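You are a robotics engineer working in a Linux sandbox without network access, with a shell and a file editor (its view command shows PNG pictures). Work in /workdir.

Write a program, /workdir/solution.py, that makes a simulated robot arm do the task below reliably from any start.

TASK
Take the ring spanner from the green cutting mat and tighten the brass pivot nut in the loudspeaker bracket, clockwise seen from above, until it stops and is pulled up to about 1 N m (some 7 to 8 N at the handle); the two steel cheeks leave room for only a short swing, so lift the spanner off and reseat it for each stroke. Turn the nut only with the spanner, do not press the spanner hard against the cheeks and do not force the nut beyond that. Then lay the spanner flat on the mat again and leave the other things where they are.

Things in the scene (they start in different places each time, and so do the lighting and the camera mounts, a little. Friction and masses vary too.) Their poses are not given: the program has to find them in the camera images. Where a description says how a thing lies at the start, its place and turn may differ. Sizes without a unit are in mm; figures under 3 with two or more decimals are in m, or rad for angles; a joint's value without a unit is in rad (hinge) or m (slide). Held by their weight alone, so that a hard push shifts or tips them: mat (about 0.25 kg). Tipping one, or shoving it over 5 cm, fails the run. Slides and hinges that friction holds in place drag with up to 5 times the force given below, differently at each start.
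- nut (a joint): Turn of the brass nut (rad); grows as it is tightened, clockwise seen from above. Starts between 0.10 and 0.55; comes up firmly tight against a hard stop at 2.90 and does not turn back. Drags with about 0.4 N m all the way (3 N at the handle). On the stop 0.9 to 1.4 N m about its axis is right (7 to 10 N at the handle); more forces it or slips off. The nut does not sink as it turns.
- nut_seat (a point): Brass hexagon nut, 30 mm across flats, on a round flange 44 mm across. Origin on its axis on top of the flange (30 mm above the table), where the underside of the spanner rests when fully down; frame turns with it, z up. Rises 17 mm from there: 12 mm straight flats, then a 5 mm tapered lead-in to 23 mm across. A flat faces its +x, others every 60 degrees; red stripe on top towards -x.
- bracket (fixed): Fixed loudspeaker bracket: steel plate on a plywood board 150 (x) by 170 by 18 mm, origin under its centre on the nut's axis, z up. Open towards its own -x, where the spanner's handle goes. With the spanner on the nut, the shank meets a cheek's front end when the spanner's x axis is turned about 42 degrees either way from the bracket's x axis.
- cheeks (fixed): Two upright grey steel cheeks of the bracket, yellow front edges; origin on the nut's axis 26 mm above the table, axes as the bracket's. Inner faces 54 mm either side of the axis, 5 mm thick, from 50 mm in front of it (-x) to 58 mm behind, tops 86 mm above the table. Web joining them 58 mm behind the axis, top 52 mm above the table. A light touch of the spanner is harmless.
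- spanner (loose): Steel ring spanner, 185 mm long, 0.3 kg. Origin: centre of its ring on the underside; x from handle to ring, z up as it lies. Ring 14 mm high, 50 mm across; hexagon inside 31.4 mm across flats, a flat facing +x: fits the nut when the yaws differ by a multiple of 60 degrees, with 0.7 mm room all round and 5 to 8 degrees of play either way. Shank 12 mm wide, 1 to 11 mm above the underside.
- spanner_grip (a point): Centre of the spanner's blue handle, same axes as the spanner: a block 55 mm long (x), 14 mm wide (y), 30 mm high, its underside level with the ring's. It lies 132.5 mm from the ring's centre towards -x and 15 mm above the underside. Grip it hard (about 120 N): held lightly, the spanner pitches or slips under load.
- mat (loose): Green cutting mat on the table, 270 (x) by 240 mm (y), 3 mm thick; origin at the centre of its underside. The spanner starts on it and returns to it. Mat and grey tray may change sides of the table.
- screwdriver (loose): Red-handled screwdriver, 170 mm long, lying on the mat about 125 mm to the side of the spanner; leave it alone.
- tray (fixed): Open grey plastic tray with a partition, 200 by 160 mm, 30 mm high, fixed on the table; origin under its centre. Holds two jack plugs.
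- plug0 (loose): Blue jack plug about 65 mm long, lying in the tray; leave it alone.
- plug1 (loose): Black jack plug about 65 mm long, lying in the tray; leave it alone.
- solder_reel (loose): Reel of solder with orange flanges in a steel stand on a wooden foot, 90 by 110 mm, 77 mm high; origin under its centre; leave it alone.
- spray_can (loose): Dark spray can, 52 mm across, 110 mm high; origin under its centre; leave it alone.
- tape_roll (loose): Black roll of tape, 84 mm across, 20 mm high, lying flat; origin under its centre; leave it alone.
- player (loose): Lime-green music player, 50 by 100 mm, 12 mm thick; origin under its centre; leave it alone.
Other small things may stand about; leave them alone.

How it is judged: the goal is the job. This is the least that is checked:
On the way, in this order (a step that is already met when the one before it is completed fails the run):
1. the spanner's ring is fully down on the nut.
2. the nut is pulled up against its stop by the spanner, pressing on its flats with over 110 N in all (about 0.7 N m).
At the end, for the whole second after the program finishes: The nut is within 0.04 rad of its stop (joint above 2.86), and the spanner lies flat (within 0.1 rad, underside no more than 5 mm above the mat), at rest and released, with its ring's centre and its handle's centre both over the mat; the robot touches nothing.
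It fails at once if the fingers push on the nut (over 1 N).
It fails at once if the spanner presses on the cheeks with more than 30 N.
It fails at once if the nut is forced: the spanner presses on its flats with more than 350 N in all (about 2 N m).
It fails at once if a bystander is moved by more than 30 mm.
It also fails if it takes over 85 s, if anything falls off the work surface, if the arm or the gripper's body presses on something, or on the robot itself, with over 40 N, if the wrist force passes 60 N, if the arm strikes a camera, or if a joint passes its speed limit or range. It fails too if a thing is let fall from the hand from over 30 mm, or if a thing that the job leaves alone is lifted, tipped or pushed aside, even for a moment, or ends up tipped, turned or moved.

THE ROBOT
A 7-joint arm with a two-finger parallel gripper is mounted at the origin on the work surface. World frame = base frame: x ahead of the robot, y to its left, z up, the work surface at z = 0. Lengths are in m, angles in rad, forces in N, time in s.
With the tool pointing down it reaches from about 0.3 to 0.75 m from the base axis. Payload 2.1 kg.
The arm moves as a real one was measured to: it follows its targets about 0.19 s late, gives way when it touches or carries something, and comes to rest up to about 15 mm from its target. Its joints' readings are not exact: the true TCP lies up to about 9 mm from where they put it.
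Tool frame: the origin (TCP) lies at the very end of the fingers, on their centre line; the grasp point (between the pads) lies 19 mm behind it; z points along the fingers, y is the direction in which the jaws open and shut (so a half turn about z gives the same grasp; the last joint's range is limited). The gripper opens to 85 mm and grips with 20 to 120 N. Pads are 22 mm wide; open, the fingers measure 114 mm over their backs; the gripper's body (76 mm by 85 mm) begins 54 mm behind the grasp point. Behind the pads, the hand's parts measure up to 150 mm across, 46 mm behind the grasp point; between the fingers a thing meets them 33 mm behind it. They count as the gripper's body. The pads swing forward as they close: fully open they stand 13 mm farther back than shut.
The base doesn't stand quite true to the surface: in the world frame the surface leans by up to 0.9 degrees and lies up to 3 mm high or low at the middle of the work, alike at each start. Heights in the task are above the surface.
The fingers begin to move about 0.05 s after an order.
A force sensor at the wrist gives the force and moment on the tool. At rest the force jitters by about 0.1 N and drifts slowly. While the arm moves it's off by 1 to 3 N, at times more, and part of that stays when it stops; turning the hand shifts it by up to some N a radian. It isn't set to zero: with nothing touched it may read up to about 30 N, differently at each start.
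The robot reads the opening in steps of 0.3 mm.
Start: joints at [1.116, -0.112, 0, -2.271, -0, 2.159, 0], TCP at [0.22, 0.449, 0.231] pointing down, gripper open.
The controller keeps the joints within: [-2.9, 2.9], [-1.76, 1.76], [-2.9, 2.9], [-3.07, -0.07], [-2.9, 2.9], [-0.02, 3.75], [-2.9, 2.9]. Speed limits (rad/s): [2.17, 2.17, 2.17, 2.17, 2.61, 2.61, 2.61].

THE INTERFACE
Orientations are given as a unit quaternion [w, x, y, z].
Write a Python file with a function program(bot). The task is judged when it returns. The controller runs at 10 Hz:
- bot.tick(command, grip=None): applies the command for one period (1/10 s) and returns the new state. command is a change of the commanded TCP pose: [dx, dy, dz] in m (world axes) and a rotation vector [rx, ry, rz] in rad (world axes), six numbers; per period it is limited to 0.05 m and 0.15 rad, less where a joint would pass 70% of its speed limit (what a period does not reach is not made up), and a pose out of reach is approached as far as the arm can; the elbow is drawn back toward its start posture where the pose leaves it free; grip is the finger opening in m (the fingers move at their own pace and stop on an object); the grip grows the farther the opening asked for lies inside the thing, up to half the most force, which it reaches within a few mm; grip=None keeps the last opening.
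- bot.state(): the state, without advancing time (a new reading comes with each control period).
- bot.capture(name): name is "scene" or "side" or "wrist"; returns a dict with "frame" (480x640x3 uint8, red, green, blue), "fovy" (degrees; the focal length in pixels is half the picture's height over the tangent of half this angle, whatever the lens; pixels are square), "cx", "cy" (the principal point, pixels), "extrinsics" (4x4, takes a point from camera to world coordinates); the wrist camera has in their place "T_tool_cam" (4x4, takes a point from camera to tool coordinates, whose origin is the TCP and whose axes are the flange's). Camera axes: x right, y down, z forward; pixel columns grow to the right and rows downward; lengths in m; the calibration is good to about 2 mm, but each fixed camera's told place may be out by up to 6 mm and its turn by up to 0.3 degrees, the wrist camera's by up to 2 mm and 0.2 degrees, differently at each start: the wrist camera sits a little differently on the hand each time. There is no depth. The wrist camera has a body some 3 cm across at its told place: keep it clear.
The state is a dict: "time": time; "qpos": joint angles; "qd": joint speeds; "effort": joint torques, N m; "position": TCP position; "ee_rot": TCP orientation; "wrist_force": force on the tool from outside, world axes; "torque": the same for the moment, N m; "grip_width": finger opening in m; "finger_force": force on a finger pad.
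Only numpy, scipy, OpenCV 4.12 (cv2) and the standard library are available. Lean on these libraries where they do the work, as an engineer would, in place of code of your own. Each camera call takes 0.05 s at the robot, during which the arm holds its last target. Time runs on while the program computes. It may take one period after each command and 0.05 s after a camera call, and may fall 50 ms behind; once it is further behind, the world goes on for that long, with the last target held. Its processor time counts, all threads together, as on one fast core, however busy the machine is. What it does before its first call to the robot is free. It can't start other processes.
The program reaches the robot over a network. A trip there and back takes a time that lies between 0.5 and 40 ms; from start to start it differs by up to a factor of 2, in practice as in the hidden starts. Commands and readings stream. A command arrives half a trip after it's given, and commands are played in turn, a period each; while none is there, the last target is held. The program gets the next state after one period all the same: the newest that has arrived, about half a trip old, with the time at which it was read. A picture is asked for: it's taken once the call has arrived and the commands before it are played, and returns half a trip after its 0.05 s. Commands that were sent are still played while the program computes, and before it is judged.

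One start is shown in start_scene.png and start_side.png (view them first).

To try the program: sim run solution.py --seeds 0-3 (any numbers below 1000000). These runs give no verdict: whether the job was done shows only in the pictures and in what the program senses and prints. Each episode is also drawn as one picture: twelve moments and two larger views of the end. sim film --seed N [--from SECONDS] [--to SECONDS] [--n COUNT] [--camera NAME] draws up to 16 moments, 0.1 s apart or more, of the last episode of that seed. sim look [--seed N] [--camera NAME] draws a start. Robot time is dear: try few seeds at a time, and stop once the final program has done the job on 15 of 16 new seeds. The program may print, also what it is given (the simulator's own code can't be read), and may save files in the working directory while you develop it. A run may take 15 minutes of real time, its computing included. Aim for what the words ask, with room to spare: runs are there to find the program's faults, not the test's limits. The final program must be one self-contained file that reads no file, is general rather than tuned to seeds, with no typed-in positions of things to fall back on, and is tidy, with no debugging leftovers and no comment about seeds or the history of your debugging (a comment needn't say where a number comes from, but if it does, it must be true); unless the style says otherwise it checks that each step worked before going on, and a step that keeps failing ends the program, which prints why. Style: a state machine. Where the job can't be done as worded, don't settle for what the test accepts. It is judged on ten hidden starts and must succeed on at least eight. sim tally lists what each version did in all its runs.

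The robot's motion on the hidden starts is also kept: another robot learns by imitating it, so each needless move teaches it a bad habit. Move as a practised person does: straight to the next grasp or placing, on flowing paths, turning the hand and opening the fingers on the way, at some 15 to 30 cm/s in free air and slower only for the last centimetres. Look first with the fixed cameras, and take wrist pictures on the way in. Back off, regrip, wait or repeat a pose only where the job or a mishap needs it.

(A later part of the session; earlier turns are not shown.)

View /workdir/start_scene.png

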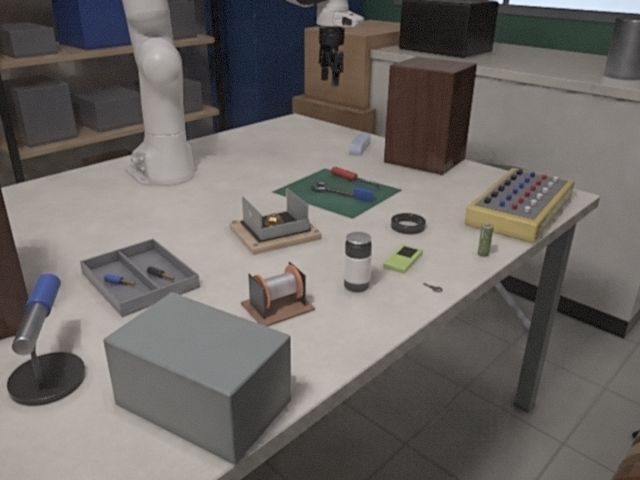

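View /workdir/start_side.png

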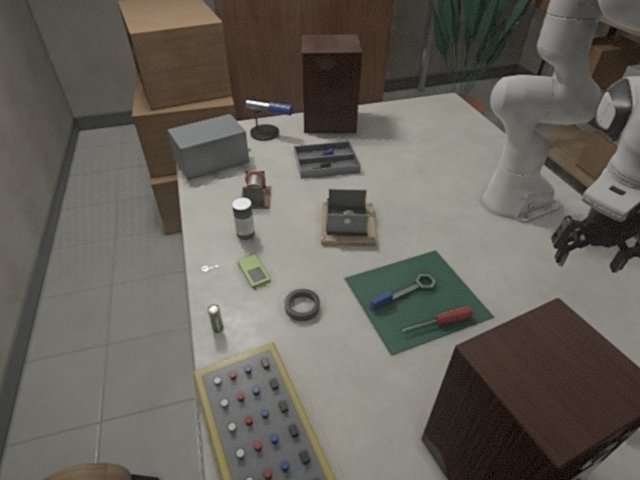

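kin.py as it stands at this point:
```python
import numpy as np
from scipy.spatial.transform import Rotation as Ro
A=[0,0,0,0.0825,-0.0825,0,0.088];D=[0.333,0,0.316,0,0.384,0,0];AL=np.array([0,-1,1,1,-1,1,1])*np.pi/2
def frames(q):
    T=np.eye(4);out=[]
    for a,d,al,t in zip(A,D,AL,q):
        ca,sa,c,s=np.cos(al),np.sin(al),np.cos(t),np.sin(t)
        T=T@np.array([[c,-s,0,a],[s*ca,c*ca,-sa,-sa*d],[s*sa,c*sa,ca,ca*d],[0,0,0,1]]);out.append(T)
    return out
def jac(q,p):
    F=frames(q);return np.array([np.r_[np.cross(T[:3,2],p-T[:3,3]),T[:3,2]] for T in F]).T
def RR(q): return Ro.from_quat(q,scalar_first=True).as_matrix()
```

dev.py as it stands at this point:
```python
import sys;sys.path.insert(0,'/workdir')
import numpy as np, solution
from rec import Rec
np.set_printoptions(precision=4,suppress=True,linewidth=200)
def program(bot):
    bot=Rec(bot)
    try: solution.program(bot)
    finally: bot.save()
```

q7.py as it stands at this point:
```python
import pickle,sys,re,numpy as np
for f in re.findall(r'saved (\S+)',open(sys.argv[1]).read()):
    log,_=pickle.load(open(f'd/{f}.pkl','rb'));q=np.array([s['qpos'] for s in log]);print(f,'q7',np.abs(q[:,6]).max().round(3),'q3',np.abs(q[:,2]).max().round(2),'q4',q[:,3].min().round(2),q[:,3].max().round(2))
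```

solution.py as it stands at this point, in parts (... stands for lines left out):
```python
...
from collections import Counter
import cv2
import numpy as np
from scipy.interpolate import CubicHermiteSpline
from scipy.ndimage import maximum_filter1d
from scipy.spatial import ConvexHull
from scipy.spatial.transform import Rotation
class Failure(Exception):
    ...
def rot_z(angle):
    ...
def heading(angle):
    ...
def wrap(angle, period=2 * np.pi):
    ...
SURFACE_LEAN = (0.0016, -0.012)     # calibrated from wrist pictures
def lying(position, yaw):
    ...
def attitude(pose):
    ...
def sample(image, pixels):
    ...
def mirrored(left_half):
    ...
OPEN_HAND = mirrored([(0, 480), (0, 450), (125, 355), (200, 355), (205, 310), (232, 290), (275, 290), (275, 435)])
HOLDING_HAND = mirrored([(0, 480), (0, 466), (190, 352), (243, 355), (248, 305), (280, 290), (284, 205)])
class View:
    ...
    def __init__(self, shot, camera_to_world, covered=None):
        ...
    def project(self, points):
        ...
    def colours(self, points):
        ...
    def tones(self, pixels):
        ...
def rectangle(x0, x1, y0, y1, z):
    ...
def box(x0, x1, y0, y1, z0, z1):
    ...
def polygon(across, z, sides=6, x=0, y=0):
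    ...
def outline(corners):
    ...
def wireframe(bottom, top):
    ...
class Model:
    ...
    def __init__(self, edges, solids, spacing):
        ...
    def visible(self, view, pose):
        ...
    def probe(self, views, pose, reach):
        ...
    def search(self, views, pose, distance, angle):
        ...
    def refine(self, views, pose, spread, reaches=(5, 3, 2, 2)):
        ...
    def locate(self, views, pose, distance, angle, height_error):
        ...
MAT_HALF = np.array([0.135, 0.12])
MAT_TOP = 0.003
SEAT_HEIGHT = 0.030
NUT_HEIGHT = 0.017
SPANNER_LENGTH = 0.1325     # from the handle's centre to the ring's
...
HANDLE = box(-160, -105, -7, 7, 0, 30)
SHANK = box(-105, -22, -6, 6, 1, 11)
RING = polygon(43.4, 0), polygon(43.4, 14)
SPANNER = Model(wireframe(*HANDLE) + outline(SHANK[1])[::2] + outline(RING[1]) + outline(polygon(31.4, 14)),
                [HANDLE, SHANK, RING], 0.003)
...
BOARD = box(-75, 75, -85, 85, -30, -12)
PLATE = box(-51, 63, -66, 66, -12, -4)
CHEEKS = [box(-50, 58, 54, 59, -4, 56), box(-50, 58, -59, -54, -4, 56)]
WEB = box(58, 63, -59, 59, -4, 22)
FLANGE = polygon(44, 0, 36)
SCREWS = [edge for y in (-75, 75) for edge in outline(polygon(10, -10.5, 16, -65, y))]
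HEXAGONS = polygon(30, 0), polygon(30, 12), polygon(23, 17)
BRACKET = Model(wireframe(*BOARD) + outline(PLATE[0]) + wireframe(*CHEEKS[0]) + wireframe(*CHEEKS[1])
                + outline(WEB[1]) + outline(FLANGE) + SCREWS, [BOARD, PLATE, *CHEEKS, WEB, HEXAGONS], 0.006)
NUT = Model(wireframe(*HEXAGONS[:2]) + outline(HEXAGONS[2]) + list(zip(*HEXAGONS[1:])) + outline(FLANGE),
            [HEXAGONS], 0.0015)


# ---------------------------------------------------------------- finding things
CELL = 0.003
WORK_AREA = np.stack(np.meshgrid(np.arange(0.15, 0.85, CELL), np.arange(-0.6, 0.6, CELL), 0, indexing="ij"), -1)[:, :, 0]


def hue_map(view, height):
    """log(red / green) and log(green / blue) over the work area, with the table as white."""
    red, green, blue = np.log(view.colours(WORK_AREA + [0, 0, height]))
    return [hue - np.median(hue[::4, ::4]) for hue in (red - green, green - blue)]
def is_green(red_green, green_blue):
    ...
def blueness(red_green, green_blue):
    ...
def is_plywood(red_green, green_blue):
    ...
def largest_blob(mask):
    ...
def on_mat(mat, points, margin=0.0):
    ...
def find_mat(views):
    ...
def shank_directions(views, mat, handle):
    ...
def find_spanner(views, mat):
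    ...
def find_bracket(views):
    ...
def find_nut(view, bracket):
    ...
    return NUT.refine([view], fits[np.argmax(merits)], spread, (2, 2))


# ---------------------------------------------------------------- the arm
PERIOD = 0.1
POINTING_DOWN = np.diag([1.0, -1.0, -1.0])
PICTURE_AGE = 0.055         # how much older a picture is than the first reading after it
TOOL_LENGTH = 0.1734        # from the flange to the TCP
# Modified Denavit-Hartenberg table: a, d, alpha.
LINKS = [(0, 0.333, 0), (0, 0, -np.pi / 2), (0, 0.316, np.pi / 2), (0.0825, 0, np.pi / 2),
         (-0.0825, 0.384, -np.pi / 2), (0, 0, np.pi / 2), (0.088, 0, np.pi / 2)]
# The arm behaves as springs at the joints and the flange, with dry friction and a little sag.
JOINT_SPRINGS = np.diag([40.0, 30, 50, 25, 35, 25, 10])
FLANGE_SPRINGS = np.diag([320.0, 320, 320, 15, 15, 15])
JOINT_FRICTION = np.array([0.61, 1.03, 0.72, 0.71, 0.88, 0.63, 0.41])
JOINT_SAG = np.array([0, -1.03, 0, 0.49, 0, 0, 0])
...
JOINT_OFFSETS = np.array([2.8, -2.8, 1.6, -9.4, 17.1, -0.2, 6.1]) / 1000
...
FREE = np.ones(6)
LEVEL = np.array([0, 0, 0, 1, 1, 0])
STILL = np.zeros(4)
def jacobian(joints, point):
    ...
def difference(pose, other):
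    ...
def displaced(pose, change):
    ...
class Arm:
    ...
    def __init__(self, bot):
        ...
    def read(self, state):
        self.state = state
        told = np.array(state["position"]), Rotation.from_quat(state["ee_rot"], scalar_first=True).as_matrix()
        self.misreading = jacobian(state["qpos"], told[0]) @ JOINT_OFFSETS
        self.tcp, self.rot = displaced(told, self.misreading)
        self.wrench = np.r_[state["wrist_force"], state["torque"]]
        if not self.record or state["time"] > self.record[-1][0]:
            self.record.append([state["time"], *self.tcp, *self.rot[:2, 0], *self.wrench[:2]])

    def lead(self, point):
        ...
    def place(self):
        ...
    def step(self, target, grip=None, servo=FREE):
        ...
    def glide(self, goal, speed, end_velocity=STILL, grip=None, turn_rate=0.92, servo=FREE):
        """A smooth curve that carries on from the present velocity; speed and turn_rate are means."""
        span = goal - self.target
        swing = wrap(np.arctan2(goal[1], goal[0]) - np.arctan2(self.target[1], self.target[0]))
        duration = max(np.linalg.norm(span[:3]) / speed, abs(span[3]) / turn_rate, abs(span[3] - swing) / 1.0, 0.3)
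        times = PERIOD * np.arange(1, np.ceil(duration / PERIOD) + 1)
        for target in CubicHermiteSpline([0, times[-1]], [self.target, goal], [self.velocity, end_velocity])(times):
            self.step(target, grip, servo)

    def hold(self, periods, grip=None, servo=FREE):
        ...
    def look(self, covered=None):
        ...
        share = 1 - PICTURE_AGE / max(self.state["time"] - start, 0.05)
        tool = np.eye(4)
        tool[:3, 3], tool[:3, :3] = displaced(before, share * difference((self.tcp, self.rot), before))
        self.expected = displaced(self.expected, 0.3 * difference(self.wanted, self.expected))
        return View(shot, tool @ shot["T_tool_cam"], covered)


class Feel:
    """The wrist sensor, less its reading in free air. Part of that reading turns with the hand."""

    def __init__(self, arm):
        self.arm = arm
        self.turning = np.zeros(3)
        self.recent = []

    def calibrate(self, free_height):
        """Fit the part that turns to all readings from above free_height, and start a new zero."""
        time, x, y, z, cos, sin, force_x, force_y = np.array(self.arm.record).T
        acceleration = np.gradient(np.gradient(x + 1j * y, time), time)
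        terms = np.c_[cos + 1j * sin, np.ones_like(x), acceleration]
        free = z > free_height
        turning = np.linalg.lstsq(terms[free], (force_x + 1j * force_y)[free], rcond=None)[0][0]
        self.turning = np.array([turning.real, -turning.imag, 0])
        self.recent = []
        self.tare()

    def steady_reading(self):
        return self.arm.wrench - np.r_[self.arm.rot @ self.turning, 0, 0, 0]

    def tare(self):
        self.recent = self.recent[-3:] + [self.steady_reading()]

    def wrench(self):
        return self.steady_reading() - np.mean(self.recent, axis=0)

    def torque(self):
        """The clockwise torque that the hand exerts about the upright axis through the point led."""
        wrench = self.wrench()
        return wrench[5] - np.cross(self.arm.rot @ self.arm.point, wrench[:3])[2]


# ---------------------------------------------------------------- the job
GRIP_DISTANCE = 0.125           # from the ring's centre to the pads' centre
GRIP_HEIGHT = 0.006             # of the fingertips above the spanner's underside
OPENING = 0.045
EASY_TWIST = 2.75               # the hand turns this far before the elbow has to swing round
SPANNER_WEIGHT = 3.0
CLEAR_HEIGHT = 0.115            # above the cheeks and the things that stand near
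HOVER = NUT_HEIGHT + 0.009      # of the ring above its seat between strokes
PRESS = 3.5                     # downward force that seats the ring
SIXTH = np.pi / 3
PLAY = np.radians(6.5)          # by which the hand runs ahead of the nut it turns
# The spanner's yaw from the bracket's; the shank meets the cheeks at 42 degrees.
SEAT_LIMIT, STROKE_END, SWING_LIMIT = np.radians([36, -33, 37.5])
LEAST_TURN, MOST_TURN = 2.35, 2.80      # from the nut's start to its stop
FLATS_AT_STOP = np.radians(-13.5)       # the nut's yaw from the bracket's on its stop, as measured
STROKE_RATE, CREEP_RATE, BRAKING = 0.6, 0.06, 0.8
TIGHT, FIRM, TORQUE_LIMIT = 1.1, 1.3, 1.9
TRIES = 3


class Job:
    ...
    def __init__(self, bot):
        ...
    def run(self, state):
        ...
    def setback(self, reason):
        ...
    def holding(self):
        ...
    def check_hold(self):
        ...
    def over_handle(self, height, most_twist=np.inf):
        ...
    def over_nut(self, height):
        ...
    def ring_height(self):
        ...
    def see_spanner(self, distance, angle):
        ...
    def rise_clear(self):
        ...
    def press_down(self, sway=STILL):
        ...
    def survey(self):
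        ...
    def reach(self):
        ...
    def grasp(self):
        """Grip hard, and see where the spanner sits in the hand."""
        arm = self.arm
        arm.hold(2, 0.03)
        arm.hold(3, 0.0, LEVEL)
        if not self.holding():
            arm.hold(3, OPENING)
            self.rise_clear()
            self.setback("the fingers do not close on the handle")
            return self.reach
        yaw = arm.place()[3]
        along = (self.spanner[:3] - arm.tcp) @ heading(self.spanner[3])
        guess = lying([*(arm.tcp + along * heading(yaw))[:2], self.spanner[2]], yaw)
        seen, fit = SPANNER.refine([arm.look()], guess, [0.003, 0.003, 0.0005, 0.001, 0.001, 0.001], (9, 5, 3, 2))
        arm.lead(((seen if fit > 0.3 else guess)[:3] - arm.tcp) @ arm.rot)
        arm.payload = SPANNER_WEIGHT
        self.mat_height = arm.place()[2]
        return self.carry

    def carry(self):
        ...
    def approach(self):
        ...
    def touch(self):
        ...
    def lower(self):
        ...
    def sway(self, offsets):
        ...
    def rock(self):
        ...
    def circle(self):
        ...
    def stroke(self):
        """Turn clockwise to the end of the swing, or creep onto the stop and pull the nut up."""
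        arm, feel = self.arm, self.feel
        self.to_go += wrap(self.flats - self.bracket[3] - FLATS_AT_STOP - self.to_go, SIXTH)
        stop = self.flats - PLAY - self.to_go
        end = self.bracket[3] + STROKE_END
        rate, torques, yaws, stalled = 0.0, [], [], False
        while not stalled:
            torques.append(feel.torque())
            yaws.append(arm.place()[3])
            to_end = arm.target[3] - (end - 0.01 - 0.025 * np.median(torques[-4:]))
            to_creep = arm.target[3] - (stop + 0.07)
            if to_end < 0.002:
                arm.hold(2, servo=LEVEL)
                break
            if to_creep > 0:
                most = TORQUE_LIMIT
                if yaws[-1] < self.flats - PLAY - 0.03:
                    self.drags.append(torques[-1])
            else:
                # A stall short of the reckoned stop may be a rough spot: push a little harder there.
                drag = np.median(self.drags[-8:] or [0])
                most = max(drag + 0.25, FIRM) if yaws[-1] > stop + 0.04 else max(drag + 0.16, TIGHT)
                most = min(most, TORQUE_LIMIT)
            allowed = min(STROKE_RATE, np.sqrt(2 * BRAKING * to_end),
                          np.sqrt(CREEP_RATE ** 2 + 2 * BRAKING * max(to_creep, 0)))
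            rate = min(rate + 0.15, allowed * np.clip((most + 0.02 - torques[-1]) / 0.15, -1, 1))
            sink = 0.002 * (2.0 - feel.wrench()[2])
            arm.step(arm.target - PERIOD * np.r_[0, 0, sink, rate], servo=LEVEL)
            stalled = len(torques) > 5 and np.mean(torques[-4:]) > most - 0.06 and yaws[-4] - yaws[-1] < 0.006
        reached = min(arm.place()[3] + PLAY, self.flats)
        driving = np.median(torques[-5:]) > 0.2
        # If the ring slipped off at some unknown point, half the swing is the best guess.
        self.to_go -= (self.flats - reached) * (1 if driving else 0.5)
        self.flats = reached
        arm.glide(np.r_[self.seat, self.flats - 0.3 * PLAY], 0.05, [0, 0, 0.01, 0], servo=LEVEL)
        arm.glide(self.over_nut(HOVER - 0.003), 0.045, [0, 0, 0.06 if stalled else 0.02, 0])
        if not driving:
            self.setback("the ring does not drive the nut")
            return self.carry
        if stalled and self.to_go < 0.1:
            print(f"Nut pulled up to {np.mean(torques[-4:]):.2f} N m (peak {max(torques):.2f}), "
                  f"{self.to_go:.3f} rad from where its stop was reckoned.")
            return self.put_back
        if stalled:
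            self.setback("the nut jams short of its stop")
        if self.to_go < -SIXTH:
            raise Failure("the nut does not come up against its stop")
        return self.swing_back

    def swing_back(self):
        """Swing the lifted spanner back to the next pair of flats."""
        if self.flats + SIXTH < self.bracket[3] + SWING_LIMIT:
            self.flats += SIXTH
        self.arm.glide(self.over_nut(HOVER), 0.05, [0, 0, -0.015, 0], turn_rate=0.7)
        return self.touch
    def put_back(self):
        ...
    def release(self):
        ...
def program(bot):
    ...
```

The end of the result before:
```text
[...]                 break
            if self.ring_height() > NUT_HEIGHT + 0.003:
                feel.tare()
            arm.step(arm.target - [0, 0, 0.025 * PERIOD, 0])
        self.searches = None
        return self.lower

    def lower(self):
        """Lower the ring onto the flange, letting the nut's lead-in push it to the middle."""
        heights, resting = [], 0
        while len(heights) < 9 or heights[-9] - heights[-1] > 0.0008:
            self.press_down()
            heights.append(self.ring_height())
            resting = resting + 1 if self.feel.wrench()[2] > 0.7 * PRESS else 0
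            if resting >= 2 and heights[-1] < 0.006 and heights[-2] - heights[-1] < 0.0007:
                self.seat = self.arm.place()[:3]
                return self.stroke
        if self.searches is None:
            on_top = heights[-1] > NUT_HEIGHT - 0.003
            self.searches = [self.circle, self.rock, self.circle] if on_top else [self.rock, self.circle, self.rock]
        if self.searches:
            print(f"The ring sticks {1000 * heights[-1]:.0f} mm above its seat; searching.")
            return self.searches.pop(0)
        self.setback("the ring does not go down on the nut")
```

```bash
cd /workdir; python3 - <<'E'
s=open('with_prints.py').read()
def rep(a,b):
    global s
    assert a in s,a
    s=s.replace(a,b)
rep("""        arm.hold(3, 0.0, LEVEL)
        if not self.holding():
""","""        arm.hold(3, 0.0, LEVEL)
        for _ in range(4):
            if not self.holding():
                arm.hold(1, servo=LEVEL)
        if not self.holding():
""")
rep("""WORK_AREA = np.stack(np.meshgrid(np.arange(0.15, 0.85, CELL), np.arange(-0.6, 0.6, CELL), 0, indexing="ij"), -1)[:, :, 0]""","""WORK_AREA = np.moveaxis(np.mgrid[0.15:0.85:CELL, -0.6:0.6:CELL, 0:1], 0, -1)[:, :, 0]""")
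rep("abs(span[3] - swing) / 1.0, 0.3)","abs(span[3] - swing) / WRIST_RATE, 0.3)")
rep("TOOL_LENGTH = 0.1734 ","WRIST_RATE = 1.0            # highest mean speed of the last joint in a move\nTOOL_LENGTH = 0.1734 ")
open('with_prints.py','w').write(s)
open('solution.py','w').write(''.join(l for l in s.splitlines(True) if '#DEV' not in l))
E
sim run solution.py --seeds 200-207 | tee f1.txt
```

```text
seed 200: ran (40.22 s, 0.35 s of it while the program computed)
  peaks (forces smoothed over 0.04 s; joint_speed as a share of its limit): {'wrist_N': 5.4, 'joint_speed': 0.49}
  printed:
    Nut pulled up to 1.17 N m (peak 1.20), -0.006 rad from where its stop was reckoned.
    The spanner lies on the mat.
seed 201: ran (38.09 s, 0.28 s of it while the program computed)
  peaks (forces smoothed over 0.04 s; joint_speed as a share of its limit): {'wrist_N': 5.34, 'joint_speed': 0.56}
  printed:
    Nut pulled up to 1.17 N m (peak 1.20), 0.019 rad from where its stop was reckoned.
    The spanner lies on the mat.
seed 202: ran (38.26 s, 0.34 s of it while the program computed)
  peaks (forces smoothed over 0.04 s; joint_speed as a share of its limit): {'wrist_N': 6.63, 'joint_speed': 0.51}
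  printed:
    Nut pulled up to 1.25 N m (peak 1.28), 0.017 rad from where its stop was reckoned.
    The spanner lies on the mat.
seed 203: ran (34.58 s, 0.28 s of it while the program computed)
  peaks (forces smoothed over 0.04 s; joint_speed as a share of its limit): {'wrist_N': 8.97, 'joint_speed': 0.51}
  printed:
    Nut pulled up to 1.32 N m (peak 1.37), 0.016 rad from where its stop was reckoned.
    The spanner lies on the mat.
seed 204: ran (36.04 s, 0.28 s of it while the program computed)
  peaks (forces smoothed over 0.04 s; joint_speed as a share of its limit): {'wrist_N': 6.51, 'joint_speed': 0.52}
  printed:
    Nut pulled up to 1.16 N m (peak 1.20), 0.019 rad from where its stop was reckoned.
    The spanner lies on the mat.
seed 205: ran (35.97 s, 0.28 s of it while the program computed)
  peaks (forces smoothed over 0.04 s; joint_speed as a share of its limit): {'wrist_N': 7.47, 'joint_speed': 0.46}
  printed:
    Nut pulled up to 1.16 N m (peak 1.17), 0.011 rad from where its stop was reckoned.
    The spanner lies on the mat.
seed 206: ran (34.98 s, 0.26 s of it while the program computed)
  peaks (forces smoothed over 0.04 s; joint_speed as a share of its limit): {'wrist_N': 8.19, 'joint_speed': 0.46}
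  printed:
    Nut pulled up to 1.44 N m (peak 1.51), 0.019 rad from where its stop was reckoned.
    The spanner lies on the mat.
seed 207: ran (36.39 s, 0.28 s of it while the program computed)
  peaks (forces smoothed over 0.04 s; joint_speed as a share of its limit): {'wrist_N': 5.39, 'joint_speed': 0.61}
  printed:
    Nut pulled up to 1.21 N m (peak 1.23), 0.019 rad from where its stop was reckoned.
    The spanner lies on the mat.
seed 200 drawn, picture: /workdir/pics/film_66_200.png
seed 201 drawn, picture: /workdir/pics/film_66_201.png
seed 202 drawn, picture: /workdir/pics/film_66_202.png
seed 203 drawn, picture: /workdir/pics/film_66_203.png
seed 204 drawn, picture: /workdir/pics/film_66_204.png
seed 205 drawn, picture: /workdir/pics/film_66_205.png
seed 206 drawn, picture: /workdir/pics/film_66_206.png
seed 207 drawn, picture: /workdir/pics/film_66_207.png
8 run
```

```bash
cd /workdir; sed -i 's/import numpy as np, solution$/import numpy as np, with_prints as solution/' dev.py; sed -i 's/np.round(torques\[-12:\], 2) if stalled else .., /np.round(torques, 2).tolist(), np.degrees(np.array(yaws[-12:]) - self.bracket[3]).round(1) if stalled else 0, /' with_prints.py; sim run dev.py --seeds 206
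```

View /workdir/pics/film_66_206.png

```text
seed 206: ran (34.9 s, 0.38 s of it while the program computed)
  peaks (forces smoothed over 0.04 s; joint_speed as a share of its limit): {'wrist_N': 8.3, 'joint_speed': 0.46}
  printed:
    spannerfits [0.67, 0.3]
    bracket [np.float64(0.6), np.float64(0.16), np.float64(0.15)] [ 0.7109  0.0424  0.0326 -0.1329  0.0041 -0.0121]
    survey [0.5065 0.3402 0.003  0.1698] [0.5731 0.2809 0.0025 0.0809] twist -0.46
    spanner [0.5785 0.2849 0.004  0.0815] 0.97
    spanner [0.5776 0.2857 0.0043 0.0847] 0.96
    held [124.7669   0.0008   7.211 ] [125.1511   0.7458   7.239 ] 0.65
    nutfits [0.62 0.66 0.66 0.64 0.61 0.6 ] [  6.   15.3  16.6  26.1 -23.7  -7.1]
    bracket [ 0.7154  0.0421  0.0325 -0.1265] 0.69 nut [0.7156 0.0425 0.0325 0.1511] 0.73
    second look [-0.9205  1.7719 -0.0427 -0.1812] [-1.1588  1.4063 -0.0617] 0.51
    seated [ 0.6991  0.1479 -0.6773] 9
    stroke False to_go 1.861 yaw -33.4 drag 1.26 last [0.01, 0.01, 0.07, 0.14, 0.19, 0.21, 1.12, 1.18, 1.14, 1.2, 1.15, 1.28, 1.19, 1.29, 1.26, 1.23, 1.26, 1.33, 1.27, 1.38] 0 max 1.38
    seated [ 0.0988 -0.2382 -0.3547] 10
    stroke False to_go 0.811 yaw -33.5 drag 1.38 last [-0.02, -0.05, 0.01, 0.04, 0.13, 0.55, 1.18, 1.12, 1.12, 1.09, 1.11, 1.18, 1.14, 1.25, 1.23, 1.21, 1.31, 1.34, 1.37, 1.42, 1.42, 1.34, 1.41, 1.39, 1.43] 0 max 1.43
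    seated [ 0.0376 -0.0166 -0.0083] 9
    stroke True to_go 0.02 yaw -18.9 drag 1.2 last [-0.05, -0.04, 0.03, 0.06, 0.12, 0.52, 1.16, 1.09, 1.13, 1.1, 1.2, 1.21, 1.21, 1.19, 1.19, 1.17, 1.25, 1.28, 1.31, 1.29, 1.27, 1.32, 1.31, 1.31, 1.34, 1.32, 1.28, 1.33, 1.33, 1.34, 1.32, 1.34, 1.35, 1.33, 1.43, 1.47, 1.5] [-15.9 -16.2 -16.6 -16.9 -17.3 -17.6 -18.  -18.3 -18.6 -18.8 -18.9 -18.9] max 1.5
    Nut pulled up to 1.43 N m (peak 1.50), 0.020 rad from where its stop was reckoned.
    down 0.33512443402335285
    spanner [0.5827 0.2922 0.005  0.1801] 0.91
    The spanner lies on the mat.
    saved r235924_153
seed 206 drawn, picture: /workdir/pics/film_67_206.png
1 run
```

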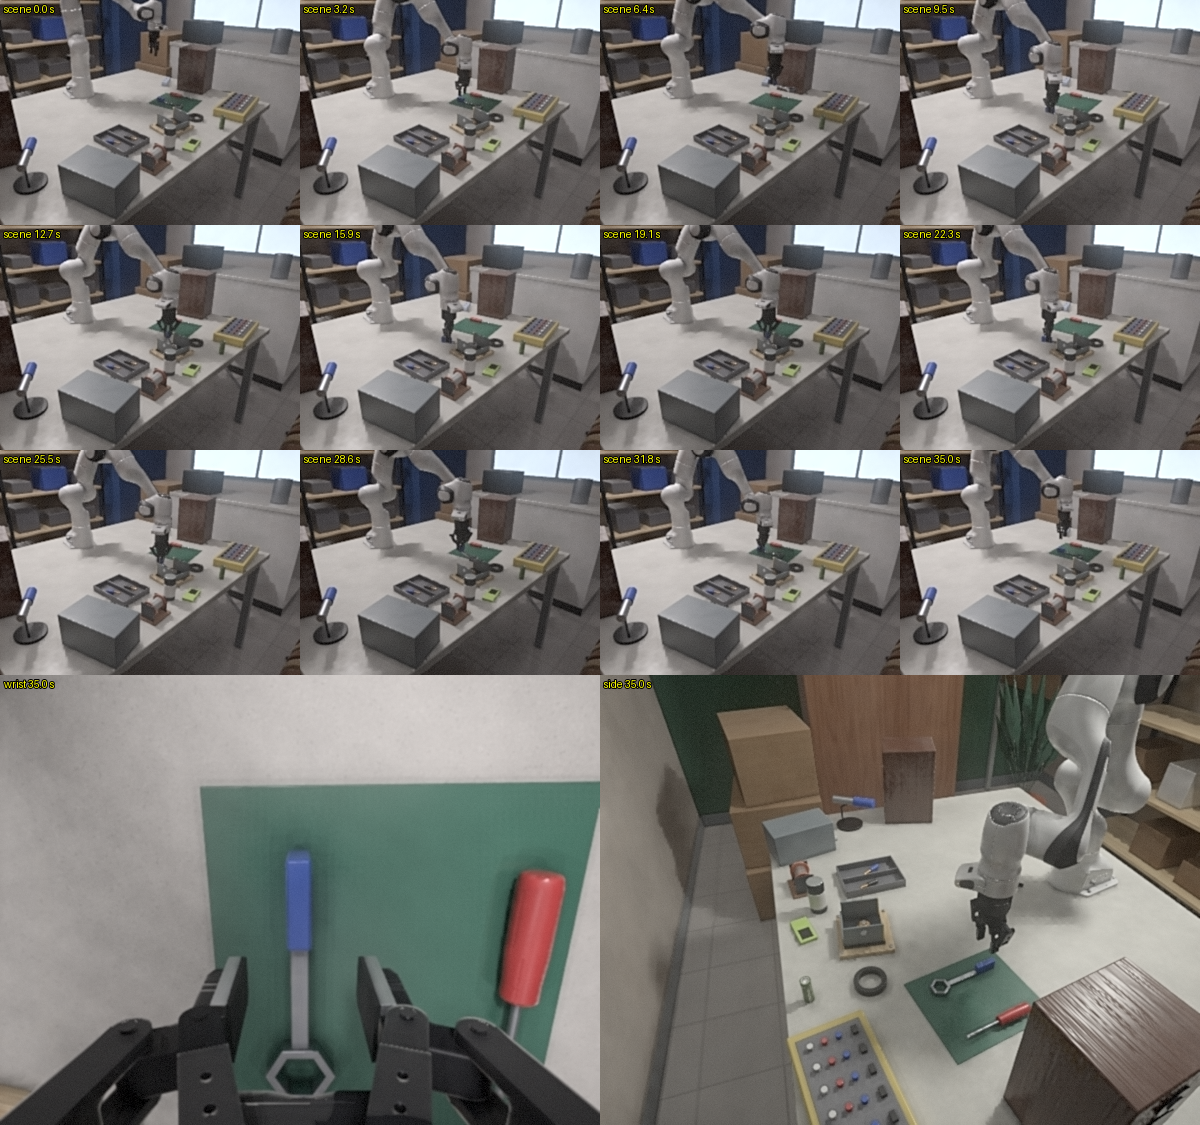

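```bash
cd /workdir; cat > fb2.py <<'E'
import numpy as np,pickle,sys,re
from solution import *
from kin import RR
np.set_printoptions(precision=2,suppress=True,linewidth=220)
for f_ in ['r235924_153']+[m for f in ('o1.txt','o3.txt') for m in re.findall(r'saved (\S+)',open(f).read())]:
    log,pics=pickle.load(open(f'd/{f_}.pkl','rb'))
    t=np.array([s['time'] for s in log]);P=np.array([s['position'] for s in log]);R=np.array([RR(s['ee_rot']) for s in log]);F=np.array([s['wrist_force'] for s in log]);T=np.array([s['torque'] for s in log]);tag=np.array([s['tag'] for s in log])
    z=R[:,0,0]+1j*R[:,1,0];f=F[:,0]+1j*F[:,1];a=np.gradient(np.gradient(P[:,0]+1j*P[:,1],t),t);yaw=np.angle(z)
    last=np.where(tag=='lower')[0][-1];free=(P[:,2]>P[last,2]+.021)&(np.arange(len(t))<last);X=np.c_[z,z*0+1,a];o=[]
    for m in (free,free&np.isin(tag,['swing_back','touch','stroke'])):
        c=np.linalg.lstsq(X[m],f[m],rcond=None)[0];tq=T[:,2]-np.median(T[free,2])-.125*((f-c[1]-c[0]*z)/z).imag
        i0=np.where((tag[1:]=='stroke')&(tag[:-1]=='lower'))[0][1];k=np.arange(i0+8,i0+24);p=np.polyfit(yaw[k]-yaw[i0],tq[k],1);o+=[np.round(c[:2],1),p,np.std(tq[k]-np.polyval(p,yaw[k]-yaw[i0])).round(2)]
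    print(f_,*o)
E
python3 fb2.py
```

```text
r235924_153 [-0.1+0.9j  8. +2.3j] [-0.39  0.88] 0.04 [0.2+1.j  7.7+2.3j] [-0.36  0.9 ] 0.04
r234877_665 [2.1+2.1j 2.3-9.1j] [0.45 1.4 ] 0.05 [1.8+2.6j 2.6-9.6j] [0.4  1.38] 0.05
r234864_675 [ 4.3+0.2j -4.6+3.3j] [0.01 1.02] 0.06 [ 4.1+0.1j -4.4+3.4j] [-0.01  1.01] 0.06
r234860_40 [ 2. -1.4j -0.7-6.3j] [0.12 1.11] 0.06 [ 2.1-2.j  -0.6-5.7j] [0.13 1.11] 0.06
r234879_577 [-5.5+0.9j  3.2+5.1j] [0.08 1.11] 0.05 [-6. +1.3j  3.7+4.9j] [0.02 1.09] 0.05
r234971_103 [ 0.5-2.9j -5.6-1.3j] [-0.02  1.06] 0.05 [ 0.5-2.9j -5.6-1.2j] [-0.02  1.07] 0.05
r234967_702 [-0.5+2.j   3.8+8.8j] [0.32 1.08] 0.04 [-0.7+2.2j  4.2+8.5j] [0.27 1.06] 0.04
r235278_897 [-0.1+0.6j  6.1-4.3j] [0.03 1.1 ] 0.05 [0. +0.4j 6.1-4.j ] [0.04 1.11] 0.05
r235281_346 [ 0.7-2.2j -1. +0.5j] [0.1  1.13] 0.03 [ 0.7-2.3j -1.1+0.6j] [0.11 1.13] 0.03
r235288_717 [3.8+1.j  1.6-2.5j] [-0.06  0.99] 0.04 [3.7+0.8j 1.6-2.4j] [-0.07  0.98] 0.04
r235281_676 [2.7+1.6j 0.9-4.3j] [-0.08  0.68] 0.05 [2.5+1.2j 0.8-3.9j] [-0.08  0.69] 0.05
r235367_695 [ 1.3-2.1j -6.1+6.1j] [0.25 0.75] 0.05 [ 1.5-1.9j -6.3+5.8j] [0.28 0.77] 0.05
```

```bash
cd /workdir; cat > fb3.py <<'E'
import numpy as np,pickle,sys,re
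from solution import *
from kin import RR
np.set_printoptions(precision=2,suppress=True,linewidth=220)
for f_ in ['r235924_153']+[m for f in ('o1.txt','o3.txt') for m in re.findall(r'saved (\S+)',open(f).read())]:
    log,pics=pickle.load(open(f'd/{f_}.pkl','rb'))
    t=np.array([s['time'] for s in log]);P=np.array([s['position'] for s in log]);R=np.array([RR(s['ee_rot']) for s in log]);F=np.array([s['wrist_force'] for s in log]);T=np.array([s['torque'] for s in log]);tag=np.array([s['tag'] for s in log])
    z=R[:,0,0]+1j*R[:,1,0];f=F[:,0]+1j*F[:,1];a=np.gradient(np.gradient(P[:,0]+1j*P[:,1],t),t);yaw=np.angle(z)
    last=np.where(tag=='lower')[0][-1];free=(P[:,2]>P[last,2]+.021)&(np.arange(len(t))<last);X=np.c_[z,z*0+1,a]
    sw=free&np.isin(tag,['swing_back','touch','stroke']);i0=np.where((tag[1:]=='stroke')&(tag[:-1]=='lower'))[0][1];k=np.arange(i0+8,i0+24)
    c=np.linalg.lstsq(X[free],f[free],rcond=None)[0]
    zero=(f-c[0]*z)[i0-14:i0-10].mean()
    tq=T[:,2]-T[i0-14:i0-10,2].mean()-.125*((f-zero-c[0]*z)/z).imag
    A=np.c_[yaw-yaw[i0],yaw*0+1,(a/z).imag];d=np.linalg.lstsq(A[sw],tq[sw],rcond=None)[0]
    print(f_,'tz slope',np.polyfit(yaw[sw],T[sw,2],1)[0].round(2),'free slope',d,'stroke',np.polyfit(yaw[k]-yaw[i0],tq[k],1))
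E
python3 fb3.py
```

```text
r235924_153 tz slope -0.35 free slope [-0.43 -0.04  0.43] stroke [-0.39  1.  ]
r234877_665 tz slope 0.37 free slope [ 0.37 -0.02  0.16] stroke [0.4  1.07]
r234864_675 tz slope 0.0 free slope [ 0.05 -0.03  0.07] stroke [-0.    0.97]
r234860_40 tz slope 0.07 free slope [ 0.01 -0.05  0.26] stroke [0.07 1.05]
r234879_577 tz slope 0.04 free slope [ 0.08 -0.03  0.24] stroke [0.1  1.08]
r234971_103 tz slope -0.07 free slope [-0.07 -0.02  0.23] stroke [-0.02  1.05]
r234967_702 tz slope 0.3 free slope [ 0.32 -0.02  0.27] stroke [0.3  1.04]
r235278_897 tz slope -0.01 free slope [-0.05 -0.02  0.24] stroke [-0.01  1.09]
r235281_346 tz slope 0.05 free slope [ 0.04 -0.03  0.23] stroke [0.09 1.08]
r235288_717 tz slope -0.09 free slope [-0.07 -0.04  0.19] stroke [-0.08  1.01]
r235281_676 tz slope -0.02 free slope [0.05 0.02 0.03] stroke [-0.07  0.65]
r235367_695 tz slope 0.32 free slope [ 0.31 -0.02  0.21] stroke [0.26 0.72]
```

```bash
cd /workdir; python3 - <<'E'
s=open('with_prints.py').read()
def rep(a,b):
    global s
    assert a in s,a
    s=s.replace(a,b)
rep("*self.rot[:2, 0], *self.wrench[:2]])","*self.rot[:2, 0], *self.wrench[[0, 1, 5]]])")
i=s.index("class Feel:");j=s.index("    def tare(self):")
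s=s[:i]+'''class Feel:
    """The wrist sensor, less its reading in free air, which changes as the hand turns."""

    def __init__(self, arm):
        self.arm = arm
        self.turning = np.zeros(3)      # the part of the free force that is fixed in the tool frame
        self.drift = 0.0                # of the free moment about z, per radian of swing about the nut
        self.recent = []

    def calibrate(self, free_height):
        """Fit both to the readings taken above free_height, and start a new zero."""
        time, x, y, z, cos, sin, force_x, force_y, moment = np.array(self.arm.record).T
        direction = cos + 1j * sin
        acceleration = np.gradient(np.gradient(x + 1j * y, time), time)
        terms = np.c_[direction, np.ones_like(x), acceleration]
        free = z > free_height
        turning = np.linalg.lstsq(terms[free], (force_x + 1j * force_y)[free], rcond=None)[0][0]
        self.turning = np.array([turning.real, -turning.imag, 0])
        swing = free & (time > time[-1] - 1.8)
        yaws = np.unwrap(np.angle(direction[swing]))
        if swing.any() and np.ptp(yaws) > 0.6:
            self.drift = np.polyfit(yaws, moment[swing], 1)[0]
        self.recent = []
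        self.tare()

    def steady_reading(self):
        return self.arm.wrench - np.r_[self.arm.rot @ self.turning, 0, 0, self.drift * self.arm.place()[3]]

'''+s[j:]
open('with_prints.py','w').write(s)
open('solution.py','w').write(''.join(l for l in s.splitlines(True) if '#DEV' not in l))
E
sim run dev.py --seeds 206,5,124 | grep -e '^seed' -e stroke -e Nut -e lies -e Stop -e peaks -e seated
```

```text
seed 206: ran (35.0 s, 0.38 s of it while the program computed)
  peaks (forces smoothed over 0.04 s; joint_speed as a share of its limit): {'wrist_N': 8.39, 'joint_speed': 0.46}
    seated [ 0.6991  0.1479 -0.6773] 9
    stroke False to_go 1.861 yaw -33.4 drag 1.26 last [0.01, 0.01, 0.07, 0.14, 0.19, 0.21, 1.12, 1.18, 1.14, 1.2, 1.15, 1.28, 1.19, 1.29, 1.26, 1.23, 1.26, 1.33, 1.27, 1.38] 0 max 1.38
    seated [ 0.0988 -0.2382 -0.3547] 10
    stroke False to_go 0.819 yaw -33.1 drag 1.07 last [-0.01, -0.04, 0.02, 0.04, 0.13, 0.53, 1.14, 1.06, 1.05, 1.0, 1.0, 1.04, 0.99, 1.08, 1.03, 0.99, 1.07, 1.08, 1.09, 1.11, 1.1, 0.99, 1.04, 1.02, 1.04] 0 max 1.14
    seated [ 0.0387 -0.0189 -0.0002] 9
    stroke True to_go 0.012 yaw -19.3 drag 1.03 last [-0.04, -0.03, 0.04, 0.06, 0.12, 0.5, 1.12, 1.03, 1.05, 1.01, 1.08, 1.07, 1.05, 1.02, 1.0, 0.96, 1.02, 1.03, 1.06, 1.03, 0.99, 1.04, 1.03, 1.03, 1.05, 1.03, 0.99, 1.05, 1.04, 1.04, 1.02, 1.04, 1.03, 1.03, 1.22, 1.31, 1.31, 1.29] [-16.2 -16.5 -16.9 -17.3 -17.6 -18.  -18.4 -18.7 -19.  -19.2 -19.3 -19.3] max 1.31
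    Nut pulled up to 1.28 N m (peak 1.31), 0.012 rad from where its stop was reckoned.
    The spanner lies on the mat.
seed 5: ran (41.68 s, 0.29 s of it while the program computed)
  peaks (forces smoothed over 0.04 s; joint_speed as a share of its limit): {'wrist_N': 5.47, 'joint_speed': 0.5}
    seated [ 0.3023 -0.2914 -0.5823] 8
    stroke False to_go 1.882 yaw -32.1 drag 0.74 last [-0.06, 0.01, 0.04, 0.08, 0.06, 0.0, 0.46, 1.03, 1.05, 0.88, 0.97, 0.9, 0.88, 0.85, 0.87, 0.78, 0.68, 0.8, 0.69, 0.68, 0.71, 0.6] 0 max 1.05
    seated [0.1785 0.0921 0.1105] 8
    stroke False to_go 0.824 yaw -32.8 drag 1.02 last [-0.02, -0.02, 0.06, 0.08, 0.14, 0.47, 1.03, 1.12, 0.98, 1.12, 1.02, 1.1, 0.99, 1.1, 1.15, 1.07, 0.99, 1.05, 1.09, 0.99, 1.02, 1.07, 1.01, 1.02, 0.98] 0 max 1.15
    seated [-0.1775  0.2916 -0.019 ] 7
    stroke True to_go 0.015 yaw -19.1 drag 0.98 last [-0.01, -0.02, 0.04, 0.09, 0.01, 0.56, 1.06, 0.99, 1.06, 1.04, 0.93, 0.99, 1.05, 1.02, 0.99, 0.98, 0.96, 0.94, 1.0, 1.04, 1.01, 1.03, 1.01, 0.99, 1.03, 1.02, 1.01, 1.02, 1.02, 1.04, 1.02, 1.0, 0.96, 1.13, 1.27, 1.24, 1.27, 1.24] [-16.4 -16.8 -17.1 -17.5 -17.8 -18.2 -18.5 -18.8 -19.1 -19.2 -19.2 -19.2] max 1.27
    Nut pulled up to 1.25 N m (peak 1.27), 0.015 rad from where its stop was reckoned.
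    The spanner lies on the mat.
seed 124: ran (37.04 s, 0.33 s of it while the program computed)
  peaks (forces smoothed over 0.04 s; joint_speed as a share of its limit): {'wrist_N': 5.55, 'joint_speed': 0.6}
    seated [ 1.0715  0.4671 -1.1519] 8
    stroke False to_go 1.866 yaw -33.1 drag 0.58 last [-0.02, -0.05, 0.04, 0.1, 0.03, 0.02, 0.73, 0.68, 0.77, 0.64, 0.7, 0.6, 0.6, 0.72, 0.56, 0.51, 0.61, 0.44, 0.48, 0.51] 0 max 0.77
    seated [-0.1128  0.0639  0.0527] 8
    stroke False to_go 0.808 yaw -33.7 drag 0.81 last [0.02, -0.0, 0.03, 0.08, 0.16, 0.1, 0.73, 0.76, 0.73, 0.71, 0.77, 0.73, 0.71, 0.79, 0.84, 0.8, 0.83, 0.79, 0.81, 0.85, 0.81, 0.82, 0.77, 0.81, 0.77] 0 max 0.85
    seated [-0.2477  0.257  -0.0154] 7
    stroke True to_go 0.022 yaw -18.8 drag 0.78 last [-0.02, -0.05, 0.02, 0.07, 0.05, 0.06, 0.76, 0.81, 0.78, 0.74, 0.79, 0.72, 0.79, 0.78, 0.77, 0.79, 0.76, 0.83, 0.73, 0.65, 0.69, 0.75, 0.76, 0.76, 0.78, 0.78, 0.75, 0.76, 0.9, 0.98, 1.04, 1.14, 1.24, 1.16, 1.12] [-16.2 -16.6 -16.9 -17.3 -17.6 -17.9 -18.1 -18.4 -18.6 -18.7 -18.8 -18.8] max 1.24
    Nut pulled up to 1.16 N m (peak 1.24), 0.022 rad from where its stop was reckoned.
    The spanner lies on the mat.
seed 5 drawn, picture: /workdir/pics/film_70_5.png
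seed 124 drawn, picture: /workdir/pics/film_70_124.png
seed 206 drawn, picture: /workdir/pics/film_70_206.png
```

```bash
cd /workdir; sed -i 's/np.radians(-13.5)/np.radians(-12.8)/' with_prints.py; grep -v '#DEV' with_prints.py > solution.py; sim run solution.py --seeds 300-307 > f1.txt; grep -v -e drawn -e printed f1.txt
```

```text
seed 300: ran (40.38 s, 0.26 s of it while the program computed)
  peaks (forces smoothed over 0.04 s; joint_speed as a share of its limit): {'wrist_N': 5.76, 'joint_speed': 0.54}
    Nut pulled up to 1.17 N m (peak 1.22), 0.011 rad from where its stop was reckoned.
    The spanner lies on the mat.
seed 301: ran (38.14 s, 0.23 s of it while the program computed)
  peaks (forces smoothed over 0.04 s; joint_speed as a share of its limit): {'wrist_N': 5.65, 'joint_speed': 0.48}
    Nut pulled up to 1.32 N m (peak 1.37), 0.000 rad from where its stop was reckoned.
    The spanner lies on the mat.
seed 302: ran (38.65 s, 0.25 s of it while the program computed)
  peaks (forces smoothed over 0.04 s; joint_speed as a share of its limit): {'wrist_N': 6.62, 'joint_speed': 0.6}
    Nut pulled up to 1.14 N m (peak 1.15), 0.011 rad from where its stop was reckoned.
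    The spanner lies on the mat.
seed 303: ran (35.55 s, 0.25 s of it while the program computed)
  peaks (forces smoothed over 0.04 s; joint_speed as a share of its limit): {'wrist_N': 5.24, 'joint_speed': 0.48}
    Nut pulled up to 1.19 N m (peak 1.21), 0.011 rad from where its stop was reckoned.
    The spanner lies on the mat.
seed 304: ran (37.15 s, 0.23 s of it while the program computed)
  peaks (forces smoothed over 0.04 s; joint_speed as a share of its limit): {'wrist_N': 5.5, 'joint_speed': 0.55}
    Nut pulled up to 1.32 N m (peak 1.36), -0.007 rad from where its stop was reckoned.
    The spanner lies on the mat.
seed 305: ran (37.9 s, 0.23 s of it while the program computed)
  peaks (forces smoothed over 0.04 s; joint_speed as a share of its limit): {'wrist_N': 5.93, 'joint_speed': 0.48}
    Nut pulled up to 1.31 N m (peak 1.35), -0.005 rad from where its stop was reckoned.
    The spanner lies on the mat.
seed 306: ran (39.28 s, 0.21 s of it while the program computed)
  peaks (forces smoothed over 0.04 s; joint_speed as a share of its limit): {'wrist_N': 6.0, 'joint_speed': 0.56}
    Nut pulled up to 1.23 N m (peak 1.30), 0.009 rad from where its stop was reckoned.
    The spanner lies on the mat.
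seed 307: ran (38.36 s, 0.37 s of it while the program computed)
  peaks (forces smoothed over 0.04 s; joint_speed as a share of its limit): {'wrist_N': 5.07, 'joint_speed': 0.62}
    Nut pulled up to 1.12 N m (peak 1.15), 0.006 rad from where its stop was reckoned.
    The spanner lies on the mat.
8 run
```

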